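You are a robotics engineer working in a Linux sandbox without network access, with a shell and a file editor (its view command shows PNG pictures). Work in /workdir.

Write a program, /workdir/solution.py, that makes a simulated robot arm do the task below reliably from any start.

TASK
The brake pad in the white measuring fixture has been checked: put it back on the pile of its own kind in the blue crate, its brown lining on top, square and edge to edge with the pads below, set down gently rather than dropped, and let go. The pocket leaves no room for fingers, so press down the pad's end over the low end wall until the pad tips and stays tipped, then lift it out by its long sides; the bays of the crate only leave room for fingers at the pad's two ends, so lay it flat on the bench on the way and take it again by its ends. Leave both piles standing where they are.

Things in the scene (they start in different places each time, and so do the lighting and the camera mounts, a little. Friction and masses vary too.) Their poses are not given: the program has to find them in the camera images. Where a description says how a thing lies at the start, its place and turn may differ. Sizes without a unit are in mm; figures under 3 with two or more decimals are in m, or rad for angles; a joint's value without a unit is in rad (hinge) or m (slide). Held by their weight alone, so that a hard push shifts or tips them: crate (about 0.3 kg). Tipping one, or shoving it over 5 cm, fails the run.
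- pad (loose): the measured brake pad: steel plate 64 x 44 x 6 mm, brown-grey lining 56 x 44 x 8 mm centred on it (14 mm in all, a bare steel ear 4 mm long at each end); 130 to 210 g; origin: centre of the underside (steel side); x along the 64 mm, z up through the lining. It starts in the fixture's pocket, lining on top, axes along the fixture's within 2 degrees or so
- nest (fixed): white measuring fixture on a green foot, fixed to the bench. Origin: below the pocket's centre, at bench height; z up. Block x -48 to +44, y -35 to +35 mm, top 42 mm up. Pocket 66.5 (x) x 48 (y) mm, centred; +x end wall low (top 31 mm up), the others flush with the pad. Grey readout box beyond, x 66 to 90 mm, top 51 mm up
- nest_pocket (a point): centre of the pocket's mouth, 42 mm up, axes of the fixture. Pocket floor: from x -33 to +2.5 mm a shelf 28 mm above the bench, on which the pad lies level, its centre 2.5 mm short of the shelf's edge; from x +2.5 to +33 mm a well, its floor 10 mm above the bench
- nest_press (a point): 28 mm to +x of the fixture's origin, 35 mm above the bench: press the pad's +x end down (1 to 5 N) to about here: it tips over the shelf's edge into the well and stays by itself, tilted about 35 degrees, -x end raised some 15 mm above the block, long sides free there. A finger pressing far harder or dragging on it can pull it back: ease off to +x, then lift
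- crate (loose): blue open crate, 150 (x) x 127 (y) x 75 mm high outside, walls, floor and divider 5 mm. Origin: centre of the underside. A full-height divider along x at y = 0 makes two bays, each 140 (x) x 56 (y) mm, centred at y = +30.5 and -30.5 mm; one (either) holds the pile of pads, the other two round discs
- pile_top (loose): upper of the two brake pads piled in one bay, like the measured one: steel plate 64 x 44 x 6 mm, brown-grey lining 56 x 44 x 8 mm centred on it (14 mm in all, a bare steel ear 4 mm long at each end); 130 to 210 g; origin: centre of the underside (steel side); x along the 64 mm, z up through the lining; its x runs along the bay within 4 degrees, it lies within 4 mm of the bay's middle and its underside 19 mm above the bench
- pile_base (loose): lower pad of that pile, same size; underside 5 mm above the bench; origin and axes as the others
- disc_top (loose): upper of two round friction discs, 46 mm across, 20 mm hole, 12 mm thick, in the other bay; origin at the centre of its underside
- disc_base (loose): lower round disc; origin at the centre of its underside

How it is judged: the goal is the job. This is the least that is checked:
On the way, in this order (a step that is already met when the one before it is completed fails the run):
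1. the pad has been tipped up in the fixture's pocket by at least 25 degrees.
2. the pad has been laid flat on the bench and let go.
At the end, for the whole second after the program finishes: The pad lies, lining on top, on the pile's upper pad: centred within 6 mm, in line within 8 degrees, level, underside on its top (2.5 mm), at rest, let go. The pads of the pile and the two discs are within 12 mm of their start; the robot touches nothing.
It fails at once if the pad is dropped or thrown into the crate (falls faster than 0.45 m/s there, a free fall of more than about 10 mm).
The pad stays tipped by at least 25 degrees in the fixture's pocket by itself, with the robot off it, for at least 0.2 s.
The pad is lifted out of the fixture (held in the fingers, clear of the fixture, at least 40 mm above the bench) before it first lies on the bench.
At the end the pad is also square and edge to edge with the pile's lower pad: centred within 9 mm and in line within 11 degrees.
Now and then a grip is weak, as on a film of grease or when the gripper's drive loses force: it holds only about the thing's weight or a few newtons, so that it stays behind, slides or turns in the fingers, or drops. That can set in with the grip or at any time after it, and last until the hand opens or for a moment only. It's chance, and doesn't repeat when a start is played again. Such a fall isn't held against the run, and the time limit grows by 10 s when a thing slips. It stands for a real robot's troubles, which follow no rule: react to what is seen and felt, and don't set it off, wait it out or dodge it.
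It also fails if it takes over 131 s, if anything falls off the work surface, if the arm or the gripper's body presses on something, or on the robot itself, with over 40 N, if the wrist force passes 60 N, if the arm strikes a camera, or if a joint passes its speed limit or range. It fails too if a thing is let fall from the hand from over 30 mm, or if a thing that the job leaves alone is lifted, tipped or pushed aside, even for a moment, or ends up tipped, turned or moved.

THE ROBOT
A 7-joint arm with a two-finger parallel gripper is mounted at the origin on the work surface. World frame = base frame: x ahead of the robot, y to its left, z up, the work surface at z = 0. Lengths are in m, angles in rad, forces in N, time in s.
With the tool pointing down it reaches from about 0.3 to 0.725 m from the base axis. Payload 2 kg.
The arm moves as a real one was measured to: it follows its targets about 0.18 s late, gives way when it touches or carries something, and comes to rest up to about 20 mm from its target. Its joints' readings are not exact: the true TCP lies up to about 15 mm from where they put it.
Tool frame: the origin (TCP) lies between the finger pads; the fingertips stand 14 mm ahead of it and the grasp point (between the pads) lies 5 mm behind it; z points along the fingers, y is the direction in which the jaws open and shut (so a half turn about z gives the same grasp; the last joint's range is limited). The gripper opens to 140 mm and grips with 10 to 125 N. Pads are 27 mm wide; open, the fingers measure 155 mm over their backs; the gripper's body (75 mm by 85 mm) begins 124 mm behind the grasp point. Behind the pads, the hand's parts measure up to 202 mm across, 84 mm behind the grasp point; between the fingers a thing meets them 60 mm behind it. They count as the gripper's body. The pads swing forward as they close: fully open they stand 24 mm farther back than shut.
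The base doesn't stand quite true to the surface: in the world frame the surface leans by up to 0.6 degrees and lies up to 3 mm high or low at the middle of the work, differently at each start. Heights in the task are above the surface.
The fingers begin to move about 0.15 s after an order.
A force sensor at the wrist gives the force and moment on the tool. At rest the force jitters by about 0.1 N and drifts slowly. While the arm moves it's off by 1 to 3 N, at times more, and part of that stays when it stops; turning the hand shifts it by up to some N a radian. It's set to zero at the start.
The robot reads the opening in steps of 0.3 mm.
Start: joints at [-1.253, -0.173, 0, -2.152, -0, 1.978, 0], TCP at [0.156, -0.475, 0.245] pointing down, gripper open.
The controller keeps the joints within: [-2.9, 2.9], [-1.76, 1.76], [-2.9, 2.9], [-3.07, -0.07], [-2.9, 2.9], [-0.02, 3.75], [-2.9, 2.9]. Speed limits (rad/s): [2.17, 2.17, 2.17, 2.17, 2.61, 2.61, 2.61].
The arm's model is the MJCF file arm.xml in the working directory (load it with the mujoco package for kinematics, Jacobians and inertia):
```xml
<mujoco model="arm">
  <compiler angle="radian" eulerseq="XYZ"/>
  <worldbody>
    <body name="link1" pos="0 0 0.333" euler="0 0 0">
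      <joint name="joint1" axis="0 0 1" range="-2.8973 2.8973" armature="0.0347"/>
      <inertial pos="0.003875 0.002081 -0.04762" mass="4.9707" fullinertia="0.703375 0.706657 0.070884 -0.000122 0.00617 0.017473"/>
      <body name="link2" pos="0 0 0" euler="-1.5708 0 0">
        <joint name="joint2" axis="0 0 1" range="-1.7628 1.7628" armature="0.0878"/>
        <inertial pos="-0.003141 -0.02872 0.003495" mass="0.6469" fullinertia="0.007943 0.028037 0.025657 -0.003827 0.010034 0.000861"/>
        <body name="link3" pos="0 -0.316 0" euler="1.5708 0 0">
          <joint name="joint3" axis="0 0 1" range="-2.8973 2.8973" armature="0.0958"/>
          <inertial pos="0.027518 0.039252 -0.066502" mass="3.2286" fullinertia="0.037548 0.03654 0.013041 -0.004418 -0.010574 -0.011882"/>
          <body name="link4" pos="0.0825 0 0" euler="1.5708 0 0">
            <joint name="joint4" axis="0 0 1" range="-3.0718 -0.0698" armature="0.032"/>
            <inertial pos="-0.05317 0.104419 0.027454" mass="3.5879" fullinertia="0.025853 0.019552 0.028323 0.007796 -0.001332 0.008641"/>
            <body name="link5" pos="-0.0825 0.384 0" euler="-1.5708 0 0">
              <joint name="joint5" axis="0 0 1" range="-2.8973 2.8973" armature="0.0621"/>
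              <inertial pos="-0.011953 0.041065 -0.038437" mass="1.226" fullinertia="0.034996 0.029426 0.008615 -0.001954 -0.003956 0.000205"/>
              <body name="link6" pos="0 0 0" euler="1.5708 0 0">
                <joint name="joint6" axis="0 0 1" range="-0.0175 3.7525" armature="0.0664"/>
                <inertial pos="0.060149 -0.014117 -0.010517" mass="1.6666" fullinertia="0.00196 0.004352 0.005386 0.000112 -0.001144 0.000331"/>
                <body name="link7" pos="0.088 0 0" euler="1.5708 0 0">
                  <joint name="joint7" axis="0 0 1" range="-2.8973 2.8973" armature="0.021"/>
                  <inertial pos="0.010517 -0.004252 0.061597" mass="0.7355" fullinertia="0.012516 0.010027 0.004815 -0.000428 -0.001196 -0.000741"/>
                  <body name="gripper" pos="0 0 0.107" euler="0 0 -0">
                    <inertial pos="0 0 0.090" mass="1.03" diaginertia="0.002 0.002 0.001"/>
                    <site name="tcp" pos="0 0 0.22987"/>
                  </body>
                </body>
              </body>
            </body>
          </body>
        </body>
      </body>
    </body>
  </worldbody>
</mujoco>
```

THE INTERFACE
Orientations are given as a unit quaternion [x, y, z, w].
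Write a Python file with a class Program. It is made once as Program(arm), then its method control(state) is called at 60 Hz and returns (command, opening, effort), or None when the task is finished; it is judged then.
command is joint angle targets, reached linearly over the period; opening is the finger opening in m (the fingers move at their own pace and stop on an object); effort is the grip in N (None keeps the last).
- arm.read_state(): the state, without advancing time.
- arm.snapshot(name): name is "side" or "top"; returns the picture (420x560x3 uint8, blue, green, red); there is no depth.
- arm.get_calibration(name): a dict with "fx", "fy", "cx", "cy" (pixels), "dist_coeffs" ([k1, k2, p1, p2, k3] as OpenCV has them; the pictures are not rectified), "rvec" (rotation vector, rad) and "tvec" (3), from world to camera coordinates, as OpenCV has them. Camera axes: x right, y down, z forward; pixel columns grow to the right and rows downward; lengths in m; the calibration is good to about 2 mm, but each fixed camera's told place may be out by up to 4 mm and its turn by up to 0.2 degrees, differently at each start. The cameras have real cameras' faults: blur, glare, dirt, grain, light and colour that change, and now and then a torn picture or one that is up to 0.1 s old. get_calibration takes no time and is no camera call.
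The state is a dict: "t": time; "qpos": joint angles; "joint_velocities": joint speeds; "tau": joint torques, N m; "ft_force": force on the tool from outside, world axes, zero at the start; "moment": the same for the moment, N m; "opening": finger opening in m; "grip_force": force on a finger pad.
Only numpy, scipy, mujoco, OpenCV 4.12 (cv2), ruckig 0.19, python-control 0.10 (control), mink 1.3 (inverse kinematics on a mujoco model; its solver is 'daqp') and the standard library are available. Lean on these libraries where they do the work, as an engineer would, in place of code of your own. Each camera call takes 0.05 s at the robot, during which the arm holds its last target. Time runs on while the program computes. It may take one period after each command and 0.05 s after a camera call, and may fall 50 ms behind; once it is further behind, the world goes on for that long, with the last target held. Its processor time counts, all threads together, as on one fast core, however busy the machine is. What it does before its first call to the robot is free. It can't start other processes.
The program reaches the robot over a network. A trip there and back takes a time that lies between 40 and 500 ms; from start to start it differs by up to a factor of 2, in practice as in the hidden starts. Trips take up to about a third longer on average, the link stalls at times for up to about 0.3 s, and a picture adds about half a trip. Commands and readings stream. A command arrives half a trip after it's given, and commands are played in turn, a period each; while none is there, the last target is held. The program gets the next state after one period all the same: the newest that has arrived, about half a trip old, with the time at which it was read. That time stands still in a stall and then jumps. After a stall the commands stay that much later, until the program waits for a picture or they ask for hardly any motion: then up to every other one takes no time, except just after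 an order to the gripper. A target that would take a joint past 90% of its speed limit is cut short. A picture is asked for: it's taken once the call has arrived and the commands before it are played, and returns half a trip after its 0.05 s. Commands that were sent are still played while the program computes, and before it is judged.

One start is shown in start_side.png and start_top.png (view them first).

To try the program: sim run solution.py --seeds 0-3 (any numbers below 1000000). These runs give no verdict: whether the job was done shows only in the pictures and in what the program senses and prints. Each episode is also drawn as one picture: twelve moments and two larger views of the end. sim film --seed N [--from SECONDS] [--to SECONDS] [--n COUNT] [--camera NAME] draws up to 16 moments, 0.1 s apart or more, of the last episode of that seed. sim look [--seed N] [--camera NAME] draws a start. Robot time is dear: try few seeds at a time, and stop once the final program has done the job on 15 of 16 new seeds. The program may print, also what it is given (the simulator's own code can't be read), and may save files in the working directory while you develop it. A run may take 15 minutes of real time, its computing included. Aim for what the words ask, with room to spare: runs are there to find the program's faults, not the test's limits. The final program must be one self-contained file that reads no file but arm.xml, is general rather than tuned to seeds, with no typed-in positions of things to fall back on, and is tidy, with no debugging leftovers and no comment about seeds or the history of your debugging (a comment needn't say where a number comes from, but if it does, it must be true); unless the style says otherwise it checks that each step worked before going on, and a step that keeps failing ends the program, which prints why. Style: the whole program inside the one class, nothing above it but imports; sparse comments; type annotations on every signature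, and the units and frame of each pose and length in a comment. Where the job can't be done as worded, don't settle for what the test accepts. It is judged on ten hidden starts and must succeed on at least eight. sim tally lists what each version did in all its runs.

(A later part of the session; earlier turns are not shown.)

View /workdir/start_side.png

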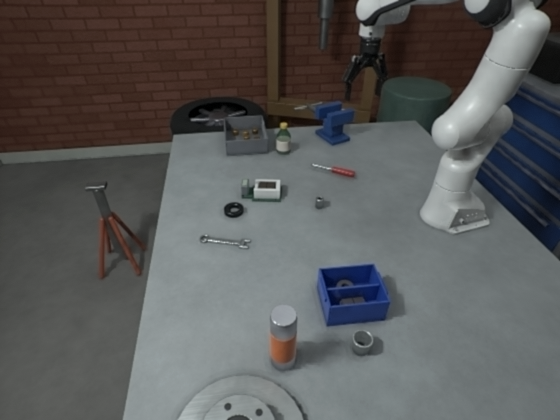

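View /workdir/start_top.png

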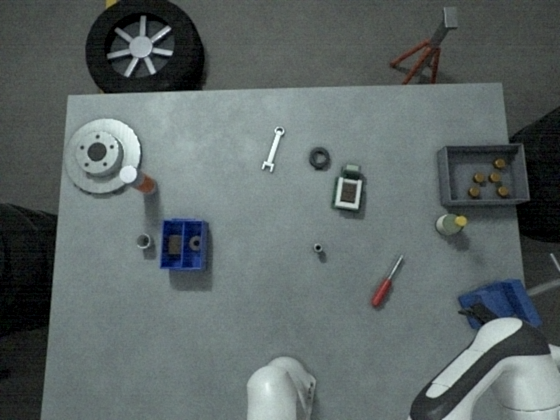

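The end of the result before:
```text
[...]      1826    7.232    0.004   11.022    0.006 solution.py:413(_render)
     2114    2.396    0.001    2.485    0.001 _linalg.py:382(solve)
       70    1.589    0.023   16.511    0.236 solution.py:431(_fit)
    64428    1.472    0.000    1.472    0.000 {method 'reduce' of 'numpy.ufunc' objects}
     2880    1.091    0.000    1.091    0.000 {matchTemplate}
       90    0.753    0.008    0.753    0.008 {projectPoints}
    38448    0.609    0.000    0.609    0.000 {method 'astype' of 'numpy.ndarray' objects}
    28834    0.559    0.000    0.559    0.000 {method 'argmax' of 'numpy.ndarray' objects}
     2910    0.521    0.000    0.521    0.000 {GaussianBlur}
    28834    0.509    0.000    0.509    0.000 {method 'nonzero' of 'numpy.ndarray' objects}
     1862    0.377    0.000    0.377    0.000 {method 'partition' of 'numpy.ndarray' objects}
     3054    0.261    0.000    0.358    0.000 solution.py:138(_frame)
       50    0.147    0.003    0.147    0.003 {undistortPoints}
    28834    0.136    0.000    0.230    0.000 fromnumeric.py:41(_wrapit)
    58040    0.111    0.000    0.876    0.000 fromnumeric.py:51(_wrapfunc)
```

```bash
cd /workdir; sed -i '/print(\[(round(a,2),b)/d; /print(ages)/d' solution.py; mkdir -p dev/logs; cat > dev/wrap.py <<'E'

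_Base = Program
import pickle, traceback
np.set_printoptions(precision=4, suppress=True, linewidth=200)
class _Arm:
    def __init__(s, arm): s.arm = arm; s.pics = []
    def get_calibration(s, n): return s.arm.get_calibration(n)
    def read_state(s): return s.arm.read_state()
    def snapshot(s, n):
        im = s.arm.snapshot(n); s.pics.append((n, s.arm.read_state()['t'], im)); return im
class Program(_Base):
    def __init__(s, arm):
        super().__init__(_Arm(arm)); s.log = []; s.notes = {}; s.phase = ''
        s.key = int(abs(arm.get_calibration('top')['tvec'][0]) * 1e7)
    def _learn(s, d, value, sigma, q):
        print('  learn', d, 'surprise mm', round(1e3 * s._wrap(value - d @ s._hand(q)[:4]), 1)); super()._learn(d, value, sigma, q)
    def _close(s, w, e):
        r = yield from super()._close(w, e); print('  close', w, r, s.state['opening'], round(s.state['grip_force'], 1), s._hand(), s.goal); return r
    def control(s, st):
        try: r = super().control(st)
        except Exception: print(traceback.format_exc()); r = None
        g = s.script; names = []
        while g is not None and getattr(g, 'gi_code', None): names.append(g.gi_code.co_name); g = g.gi_yieldfrom
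        names = [n for n in names if n not in ('_job', '_tick', '_wait', '_move', '_rise', '_settle', '_probe', '_close', '_let_go', '_fingers', '_touch', '_learn')]
        if names and names[-1] != s.phase: s.phase = names[-1]; print('%.1f' % st['t'], s.phase, 'lag', s.lag)
        if r is None:
            keep = {k: getattr(s, k, None) for k in ('nest', 'crate', 'pile', 'spot', 'errors', 'friction', 'notes')}; print(st['t'], {k: keep[k] for k in ('nest', 'crate', 'pile', 'spot')}, 'log', s.key)
            pickle.dump(dict(log=s.log, pics=s.arm.pics, cal={n: s.arm.get_calibration(n) for n in ('top', 'side')}, **keep), open('/workdir/dev/logs/%d.pkl' % s.key, 'wb'))
        else: s.log.append((st, np.array(s.planned.new_position), s._hand(), s.lag, r[1], s.phase, s.friction.copy()))
        return r
E
cat > dev/go.sh <<'E'
cd /workdir; cat solution.py dev/wrap.py $2 > dev/run.py; sim run dev/run.py --seeds $1 2>&1 | tee -a dev/all.log
E
cat > dev/plot.py <<'E'
import pickle,sys,numpy as np,matplotlib.pyplot as plt
d=pickle.load(open(f'/workdir/dev/logs/{sys.argv[1]}.pkl','rb'));L=d['log']
t=np.array([l[0]['t'] for l in L]);R=np.array([l[1] for l in L]);H=np.array([l[2] for l in L]);lag=np.array([l[3] for l in L]);Rd=R[np.maximum(np.arange(len(L))-lag-1,0)]
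k=(t>float(sys.argv[2]))&(t<float(sys.argv[3])) if len(sys.argv)>2 else t>-1
fig,a=plt.subplots(7,1,figsize=(19,16),sharex=True)
a[0].plot(t[k],H[k,2]*1e3,t[k],Rd[k,2]*1e3);a[0].set_ylim(-10,110);a[1].plot(t[k],(H-Rd)[k,:3]*1e3);a[1].set_ylim(-5,5);a[2].plot(t[k],(H-Rd)[k,3:]*57);a[2].set_ylim(-2,2)
a[3].plot(t[k],np.array([l[0]['ft_force'] for l in L])[k]);a[4].plot(t[k],np.array([[l[0]['opening']*1e3,l[4]*1e3,l[0]['grip_force']] for l in L])[k]);a[5].plot(t[k],lag[k]);a[6].plot(t[k],np.array([l[0]['moment'] for l in L])[k])
for x in a:x.grid()
for i in range(1,len(L)):
    if L[i][5]!=L[i-1][5] and k[i]:a[0].text(t[i],100,L[i][5]);[x.axvline(t[i],c='k',lw=.5) for x in a]
plt.tight_layout();plt.savefig('/workdir/dev/p.png',dpi=90);print(d['friction'].T.round(2),d['errors'].round(4))
E
time bash dev/go.sh 2
```

```text
seed 2: ran (26.28 s, 1.49 s of it while the program computed)
  peaks (forces smoothed over 0.04 s; joint_speed as a share of its limit): {'wrist_N': 8.74, 'joint_speed': 0.62}
  printed:
    0.0 _feel_nest lag 30
      learn [-0. -0. -1.  0.] surprise mm 4.0
      learn [ 0.9266 -0.3761 -0.      0.    ] surprise mm -5.6
      learn [0.3761 0.9266 0.     0.    ] surprise mm 0.4
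    16.6 _tip_pad lag 27
    21.3 _lift_out lag 28
      close 0.044 False 0.03999 59.2 [ 0.4143  0.1225  0.0431 -0.3888 -0.0009] [ 0.4134  0.1226  0.0427 -0.3856  0.    ]
    Traceback (most recent call last):
      File "/workdir/dev/run.py", line 784, in control
        try: r = super().control(st)
                 ~~~~~~~~~~~~~~~^^^^
      File "/workdir/dev/run.py", line 128, in control
        next(self.script)
        ~~~~^^^^^^^^^^^^^
      File "/workdir/dev/run.py", line 749, in _job
        in_hand = yield from self._lift_out()
                  ^^^^^^^^^^^^^^^^^^^^^^^^^^^
      File "/workdir/dev/run.py", line 646, in _lift_out
        raise self.Lost
    program.Program.Lost
    
    24.5917 {'nest': array([ 0.4166,  0.1213, -0.3856]), 'crate': array([ 0.4506, -0.3122, -0.3531]), 'pile': array([ 0.0009, -0.0321, -0.0238]), 'spot': array([ 0.516, -0.162])} log 74418
seed 2 drawn, picture: /workdir/pics/film_12_2.png
1 run

real	1m4.427s
user	0m0.048s
sys	0m0.018s
```

```bash
cd /workdir; python dev/plot.py 74418; sim film --seed 2 --from 18 --to 26 --n 8 --camera side
```

View /workdir/dev/p.png

View /workdir/pics/film_12_2.png

```text
[[-0.45 -1.21 -0.04  0.82  0.08 -0.04 -0.  ]
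 [ 0.81  1.22  0.9   1.04  0.56  0.56  0.52]] [ 0.0021  0.0027  0.0021 -0.0043  0.0007 -0.0022  0.     -0.0023  0.0001
 -0.0004  0.0011 -0.0001  0.0002 -0.0009  0.0005 -0.0006]
picture: /workdir/pics/part_0_2.png
```

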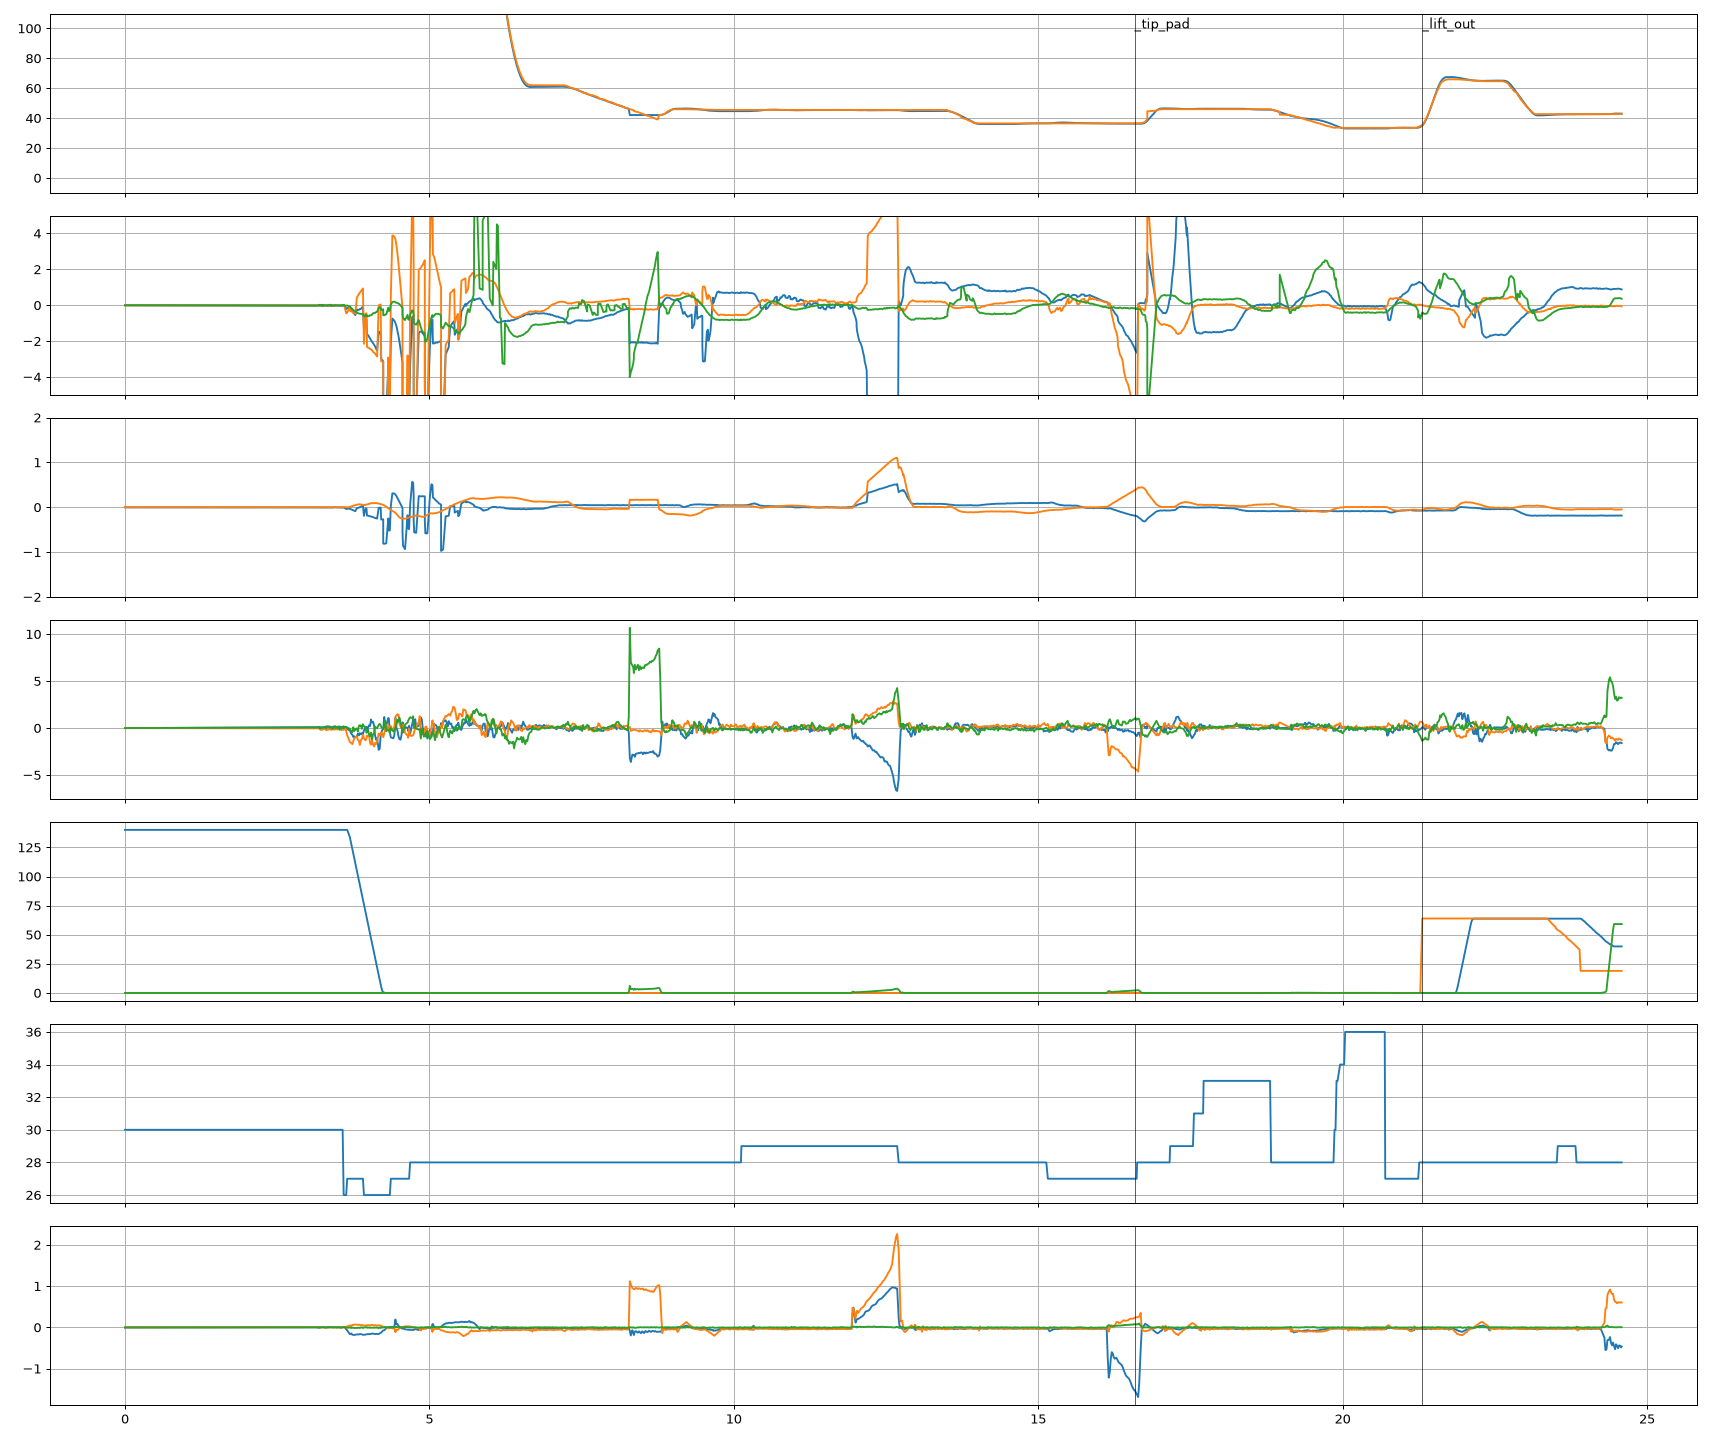

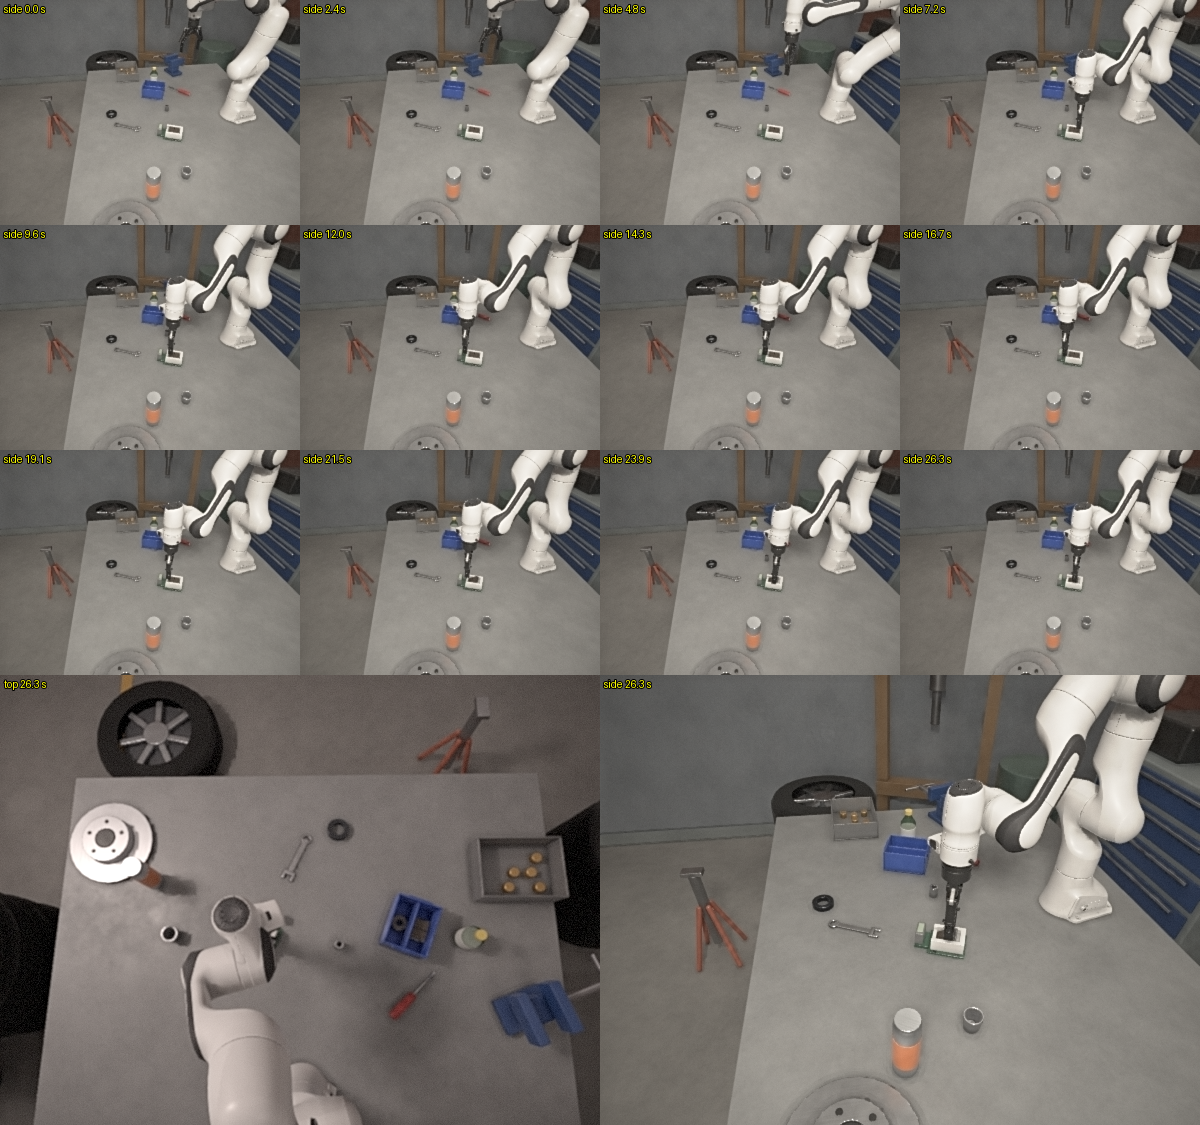

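```bash
cd /workdir; python - <<'E'
s=open('solution.py').read()
s=s.replace('return abs(self.state["opening"] - width) < 0.003','return abs(self.state["opening"] + self.state["grip_force"] / self.FINGER_K - width) < 0.003')
s=s.replace("    PAD_WEIGHT =","    FINGER_K = 15000.0  # N per m that the opening reads less than the thing held\n    PAD_WEIGHT =")
open('solution.py','w').write(s)
E
time bash dev/go.sh 2-3
```

```text
seed 2: ran (70.38 s, 2.08 s of it while the program computed)
  peaks (forces smoothed over 0.04 s; joint_speed as a share of its limit): {'wrist_N': 8.9, 'joint_speed': 0.62}
  printed:
    0.0 _feel_nest lag 30
      learn [-0. -0. -1.  0.] surprise mm 4.0
      learn [ 0.9266 -0.376  -0.      0.    ] surprise mm -5.6
      learn [0.376  0.9266 0.     0.    ] surprise mm 0.4
    17.0 _tip_pad lag 28
    21.7 _lift_out lag 28
      close 0.044 True 0.03999 59.2 [ 0.4137  0.1222  0.0434 -0.3889 -0.0003] [ 0.4134  0.1226  0.0427 -0.3855  0.    ]
    26.5 _lay_down lag 28
    32.8 _square_up lag 31
      close 0.044 True 0.04278 20.1 [ 0.5159 -0.1622  0.0055 -1.8749 -0.0016] [ 0.516  -0.162   0.0056 -1.875   0.    ]
      learn [-0. -0. -1.  0.] surprise mm -1.2
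      close 0.064 True 0.06262 21.1 [ 0.5161 -0.1626 -0.0019 -0.3042 -0.0017] [ 0.516  -0.1621 -0.0023 -0.3042 -0.0007]
    45.8 _stand_aside lag 33
    seen [0.9038 0.327  0.2641] [0.9481 0.9246 0.9182]
    laid [-10.651    0.1464] -0.2906916168659386
    across [ 0.8647 -0.7248] -0.2613414072448307
    along [ 1.0916 -0.4875] -0.2667455398485869
      learn [ 0.9555 -0.2951  0.      0.    ] surprise mm 0.7
      learn [-0.2951 -0.9555 -0.      0.    ] surprise mm -1.0
    47.8 _take_by_ends lag 31
      close 0.064 True 0.06014 60.6 [ 0.5175 -0.1616 -0.0012 -0.299  -0.0027] [ 0.5169 -0.1617 -0.0023 -0.2996  0.    ]
    54.5 _stack lag 29
    stacked at 0.0325458895808799 True
    64.5 _stand_aside lag 27
    [-0.0003 -0.0003  0.0007] [ 0.0012 -0.0322  0.0006] (array([-0.0008, -0.0315,  0.0198]), array([0.8488, 0.983 , 0.9398]))
    66.5667 {'nest': array([ 0.4166,  0.1212, -0.3855]), 'crate': array([ 0.4506, -0.3122, -0.3539]), 'pile': array([ 0.0012, -0.0322,  0.0006]), 'spot': array([ 0.516, -0.162])} log 74418
seed 3: ran (63.93 s, 1.5 s of it while the program computed)
  peaks (forces smoothed over 0.04 s; joint_speed as a share of its limit): {'wrist_N': 8.02, 'joint_speed': 0.73}
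  printed:
    0.0 _feel_nest lag 30
      learn [-0. -0. -1.  0.] surprise mm 2.1
      learn [0.9669 0.2552 0.     0.    ] surprise mm -4.8
      learn [-0.2552  0.9669  0.      0.    ] surprise mm 5.3
    15.7 _tip_pad lag 24
    19.4 _lift_out lag 23
      close 0.044 True 0.03999 59.2 [ 0.5549 -0.1681  0.0435  0.2599 -0.0029] [ 0.5539 -0.1682  0.0427  0.2581  0.    ]
    23.4 _lay_down lag 23
    29.4 _square_up lag 23
      close 0.044 True 0.04278 20.0 [ 0.4693 -0.0576  0.0017  1.4501 -0.0001] [ 0.468  -0.057   0.0011  1.4496  0.    ]
      learn [-0. -0. -1.  0.] surprise mm -0.7
      close 0.064 True 0.06262 20.8 [ 0.4684 -0.0567 -0.0021 -0.1217 -0.0014] [ 0.468  -0.057  -0.0023 -0.1212 -0.    ]
    40.6 _stand_aside lag 24
    seen [ 0.8818 -2.8716  0.9853] [0.9702 0.9492 0.8627]
    laid [-8.058   0.8664] -0.9777392945468626
    across [ 2.3093 -0.2047] -0.963387778710558
    along [3.0713 0.8026] -1.0209071337485824
      learn [-0.9946  0.1037  0.      0.    ] surprise mm 0.2
      learn [0.1037 0.9946 0.     0.    ] surprise mm -3.0
    42.9 _take_by_ends lag 25
      close 0.064 True 0.06014 60.5 [ 0.4696 -0.06   -0.0016 -0.1012 -0.0022] [ 0.4689 -0.0599 -0.0023 -0.1039  0.    ]
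    49.0 _stack lag 24
    stacked at 0.0361165273907777 True
    58.4 _stand_aside lag 24
    [-0.     -0.0001  0.0015] [ 0.0014  0.0307 -0.0207] (array([-0.0002,  0.0305, -0.0171]), array([0.8631, 0.956 , 0.9194]))
    60.5667 {'nest': array([ 0.5573, -0.1673,  0.2581]), 'crate': array([ 0.5778,  0.1168, -0.2731]), 'pile': array([ 0.0014,  0.0307, -0.0207]), 'spot': array([ 0.468, -0.057])} log 297009
seed 2 drawn, picture: /workdir/pics/film_14_2.png
seed 3 drawn, picture: /workdir/pics/film_14_3.png
2 run

real	3m21.707s
user	0m0.062s
sys	0m0.013s
```

```bash
cd /workdir; python dev/plot.py 297009 15 62; cat > dev/pics.py <<'E'
import pickle,sys,numpy as np,cv2
sys.path.insert(0,'/workdir');sys.path.insert(0,'/workdir/dev');from solution import Program
from off import Arm
def pictures(d):
    tops=[p for p in d['pics'] if p[0]=='top'];out=[];cur=[tops[0]]
    for p in tops[1:]:
        if p[1]-cur[-1][1]>1.2:out.append(cur);cur=[]
        cur.append(p)
    return [[p[2] for p in c] for c in out+[cur]]
if __name__=='__main__':
  rows=[]
  for k in sys.argv[1:]:
    d=pickle.load(open(f'/workdir/dev/logs/{k}.pkl','rb'));P=Program(Arm(d));S=pictures(d);row=[]
    for ims,c,R in((S[0],d['crate'],32),(S[1],d['spot'],20),(S[-1],d['crate'],32)):
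        u,v=P._project(np.r_[c[:2],.03]).round().astype(int);im=np.median(ims,0);im=np.clip(im*150/np.median(im[100:300,150:400]),0,255).astype(np.uint8)
        row.append(cv2.resize(im[v-R:v+R,u-R:u+R],(448,448),interpolation=cv2.INTER_CUBIC))
    rows.append(np.hstack(row))
  cv2.imwrite('/workdir/dev/c1.png',np.vstack(rows))
E
python dev/pics.py 74418 297009
```

View /workdir/dev/p.png

View /workdir/dev/c1.png

View /workdir/pics/film_14_3.png

```text
[[-0.34 -1.98 -0.2   1.31 -0.16  0.   -0.01]
 [ 0.83  1.29  0.73  1.13  0.75  0.55  0.52]] [ 0.0015  0.0018  0.0023 -0.0048  0.0028 -0.0036  0.     -0.0028 -0.0005
  0.0007 -0.0024  0.0038 -0.0021  0.0018 -0.0017  0.0018]
```

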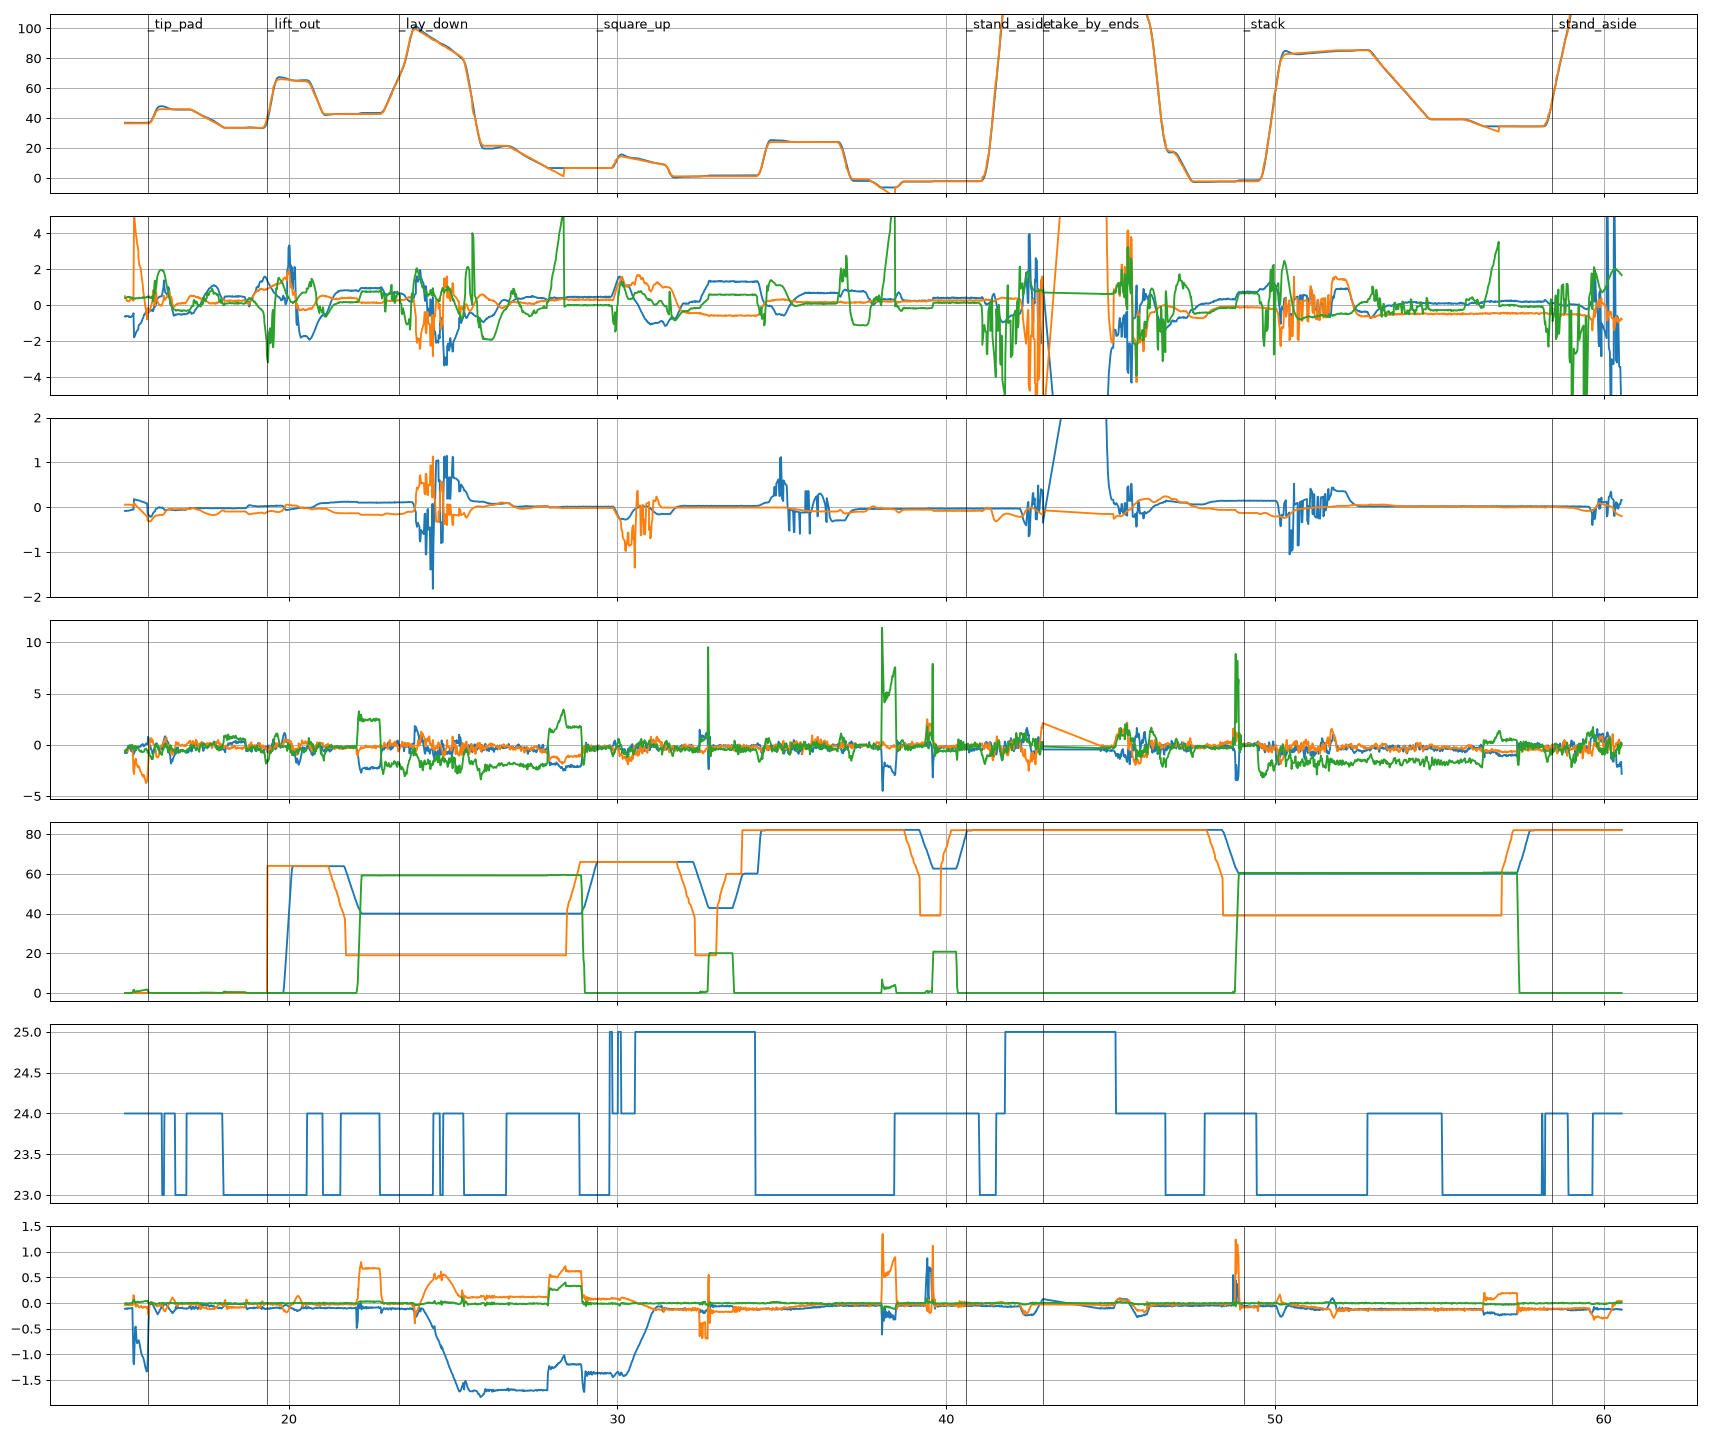

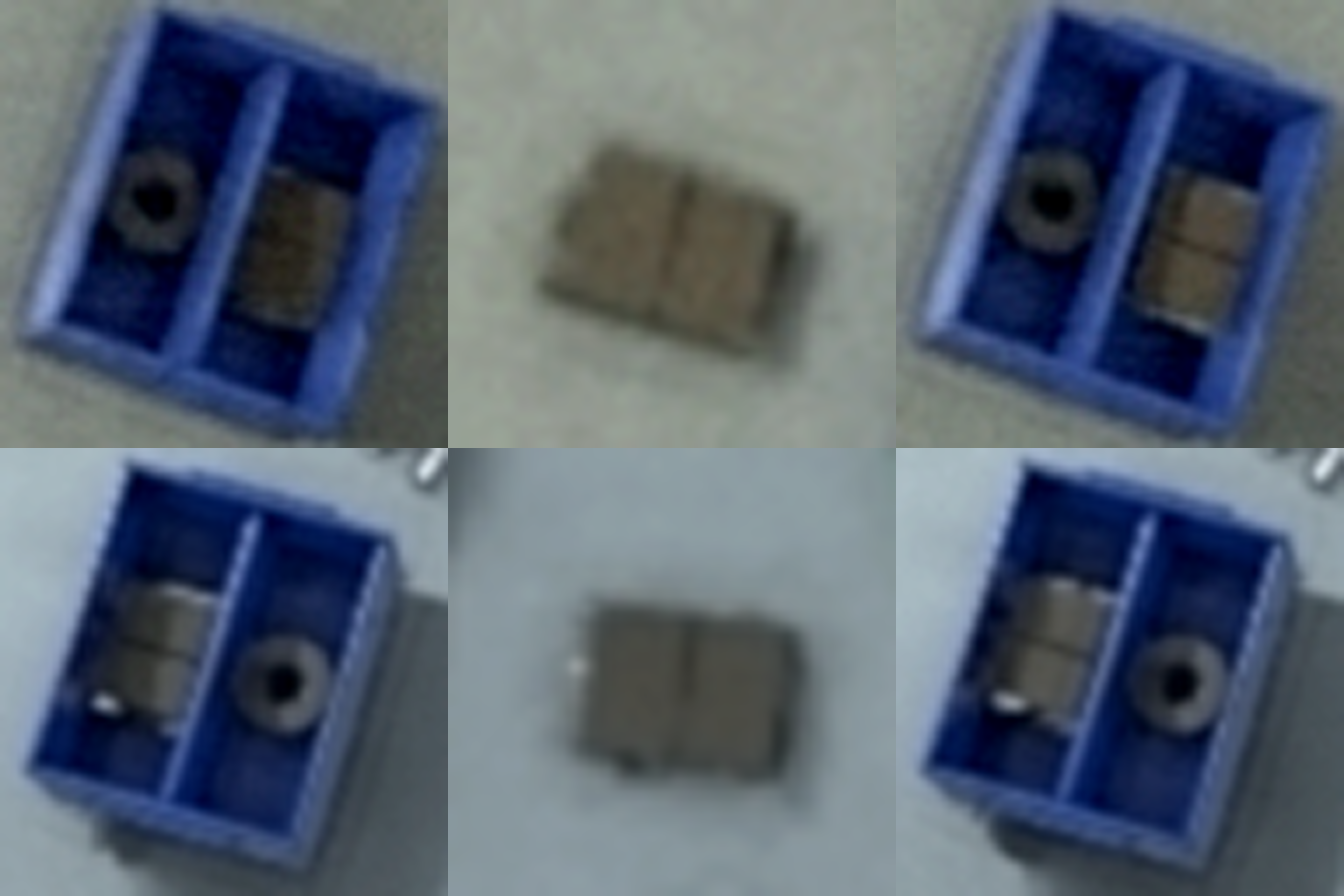

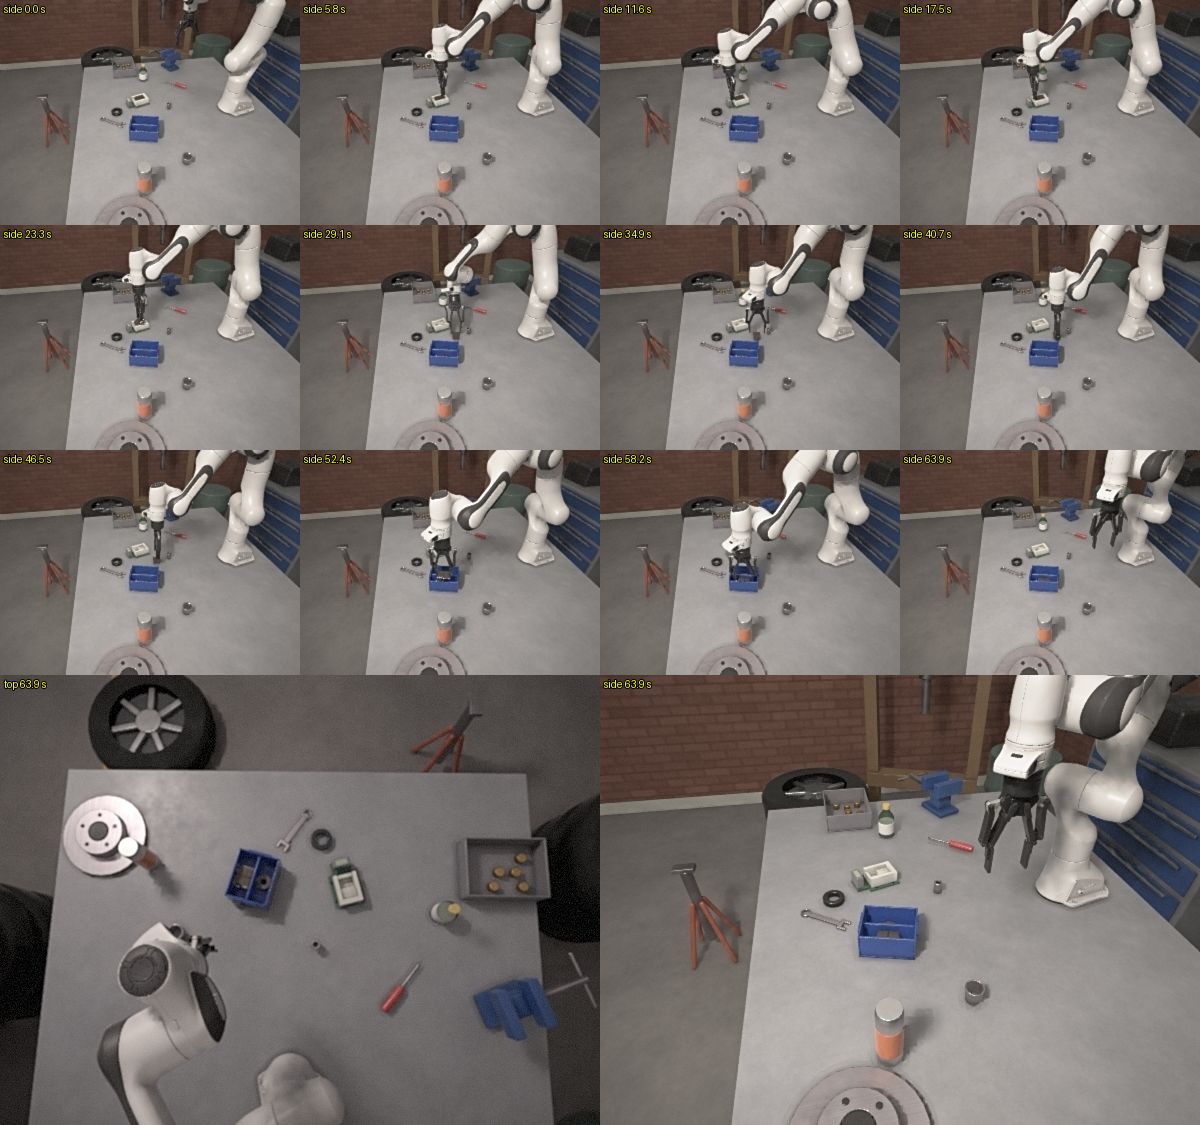

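```bash
cd /workdir; cat > dev/spot.py <<'E'
from off import *
ims=[]
for s in range(10):
    P=Program(Arm(pickle.load(open(f'dev/data/s{s}.pkl','rb'))));pic=P._picture();P.crate=P._find_crate(pic);P.nest=P._find_nest(pic);P.spot=P._find_spot(pic)
    luma = np.log(cv2.GaussianBlur(P._map(pic, 0.01)[..., 0], (0, 0), 1.0) + 0.1);e = cv2.morphologyEx(luma, cv2.MORPH_GRADIENT, np.ones((3, 3), np.uint8));print(s,np.median(e),P.spot)
    m=cv2.cvtColor(np.clip(P._map(pic,0.01)[...,0]*150,0,255).astype(np.uint8),cv2.COLOR_GRAY2BGR);m[e>max(.12,4*np.median(e)),1]=255;cv2.circle(m,((P.spot-P.grid[0,0])/.003)[::-1].astype(int).tolist(),18,(0,0,255));ims.append(cv2.resize(m[::-1,::-1],None,fx=1.5,fy=1.5))
cv2.imwrite('dev/c1.png',np.vstack([np.hstack(ims[i:i+3]) for i in range(1,10,3)]))
E
export OMP_NUM_THREADS=1; python dev/spot.py
```

View /workdir/dev/c1.png

```text
0 0.011698611 [ 0.534 -0.069]
1 0.011784935 [0.564 0.168]
2 0.016805092 [ 0.516 -0.162]
3 0.012242466 [ 0.468 -0.057]
4 0.016089374 [ 0.474 -0.183]
5 0.011638831 [ 0.576 -0.051]
6 0.018569142 [ 0.624 -0.015]
7 0.011956483 [ 0.471 -0.144]
8 0.019135851 [ 0.399 -0.231]
9 0.013071792 [0.414 0.156]
```

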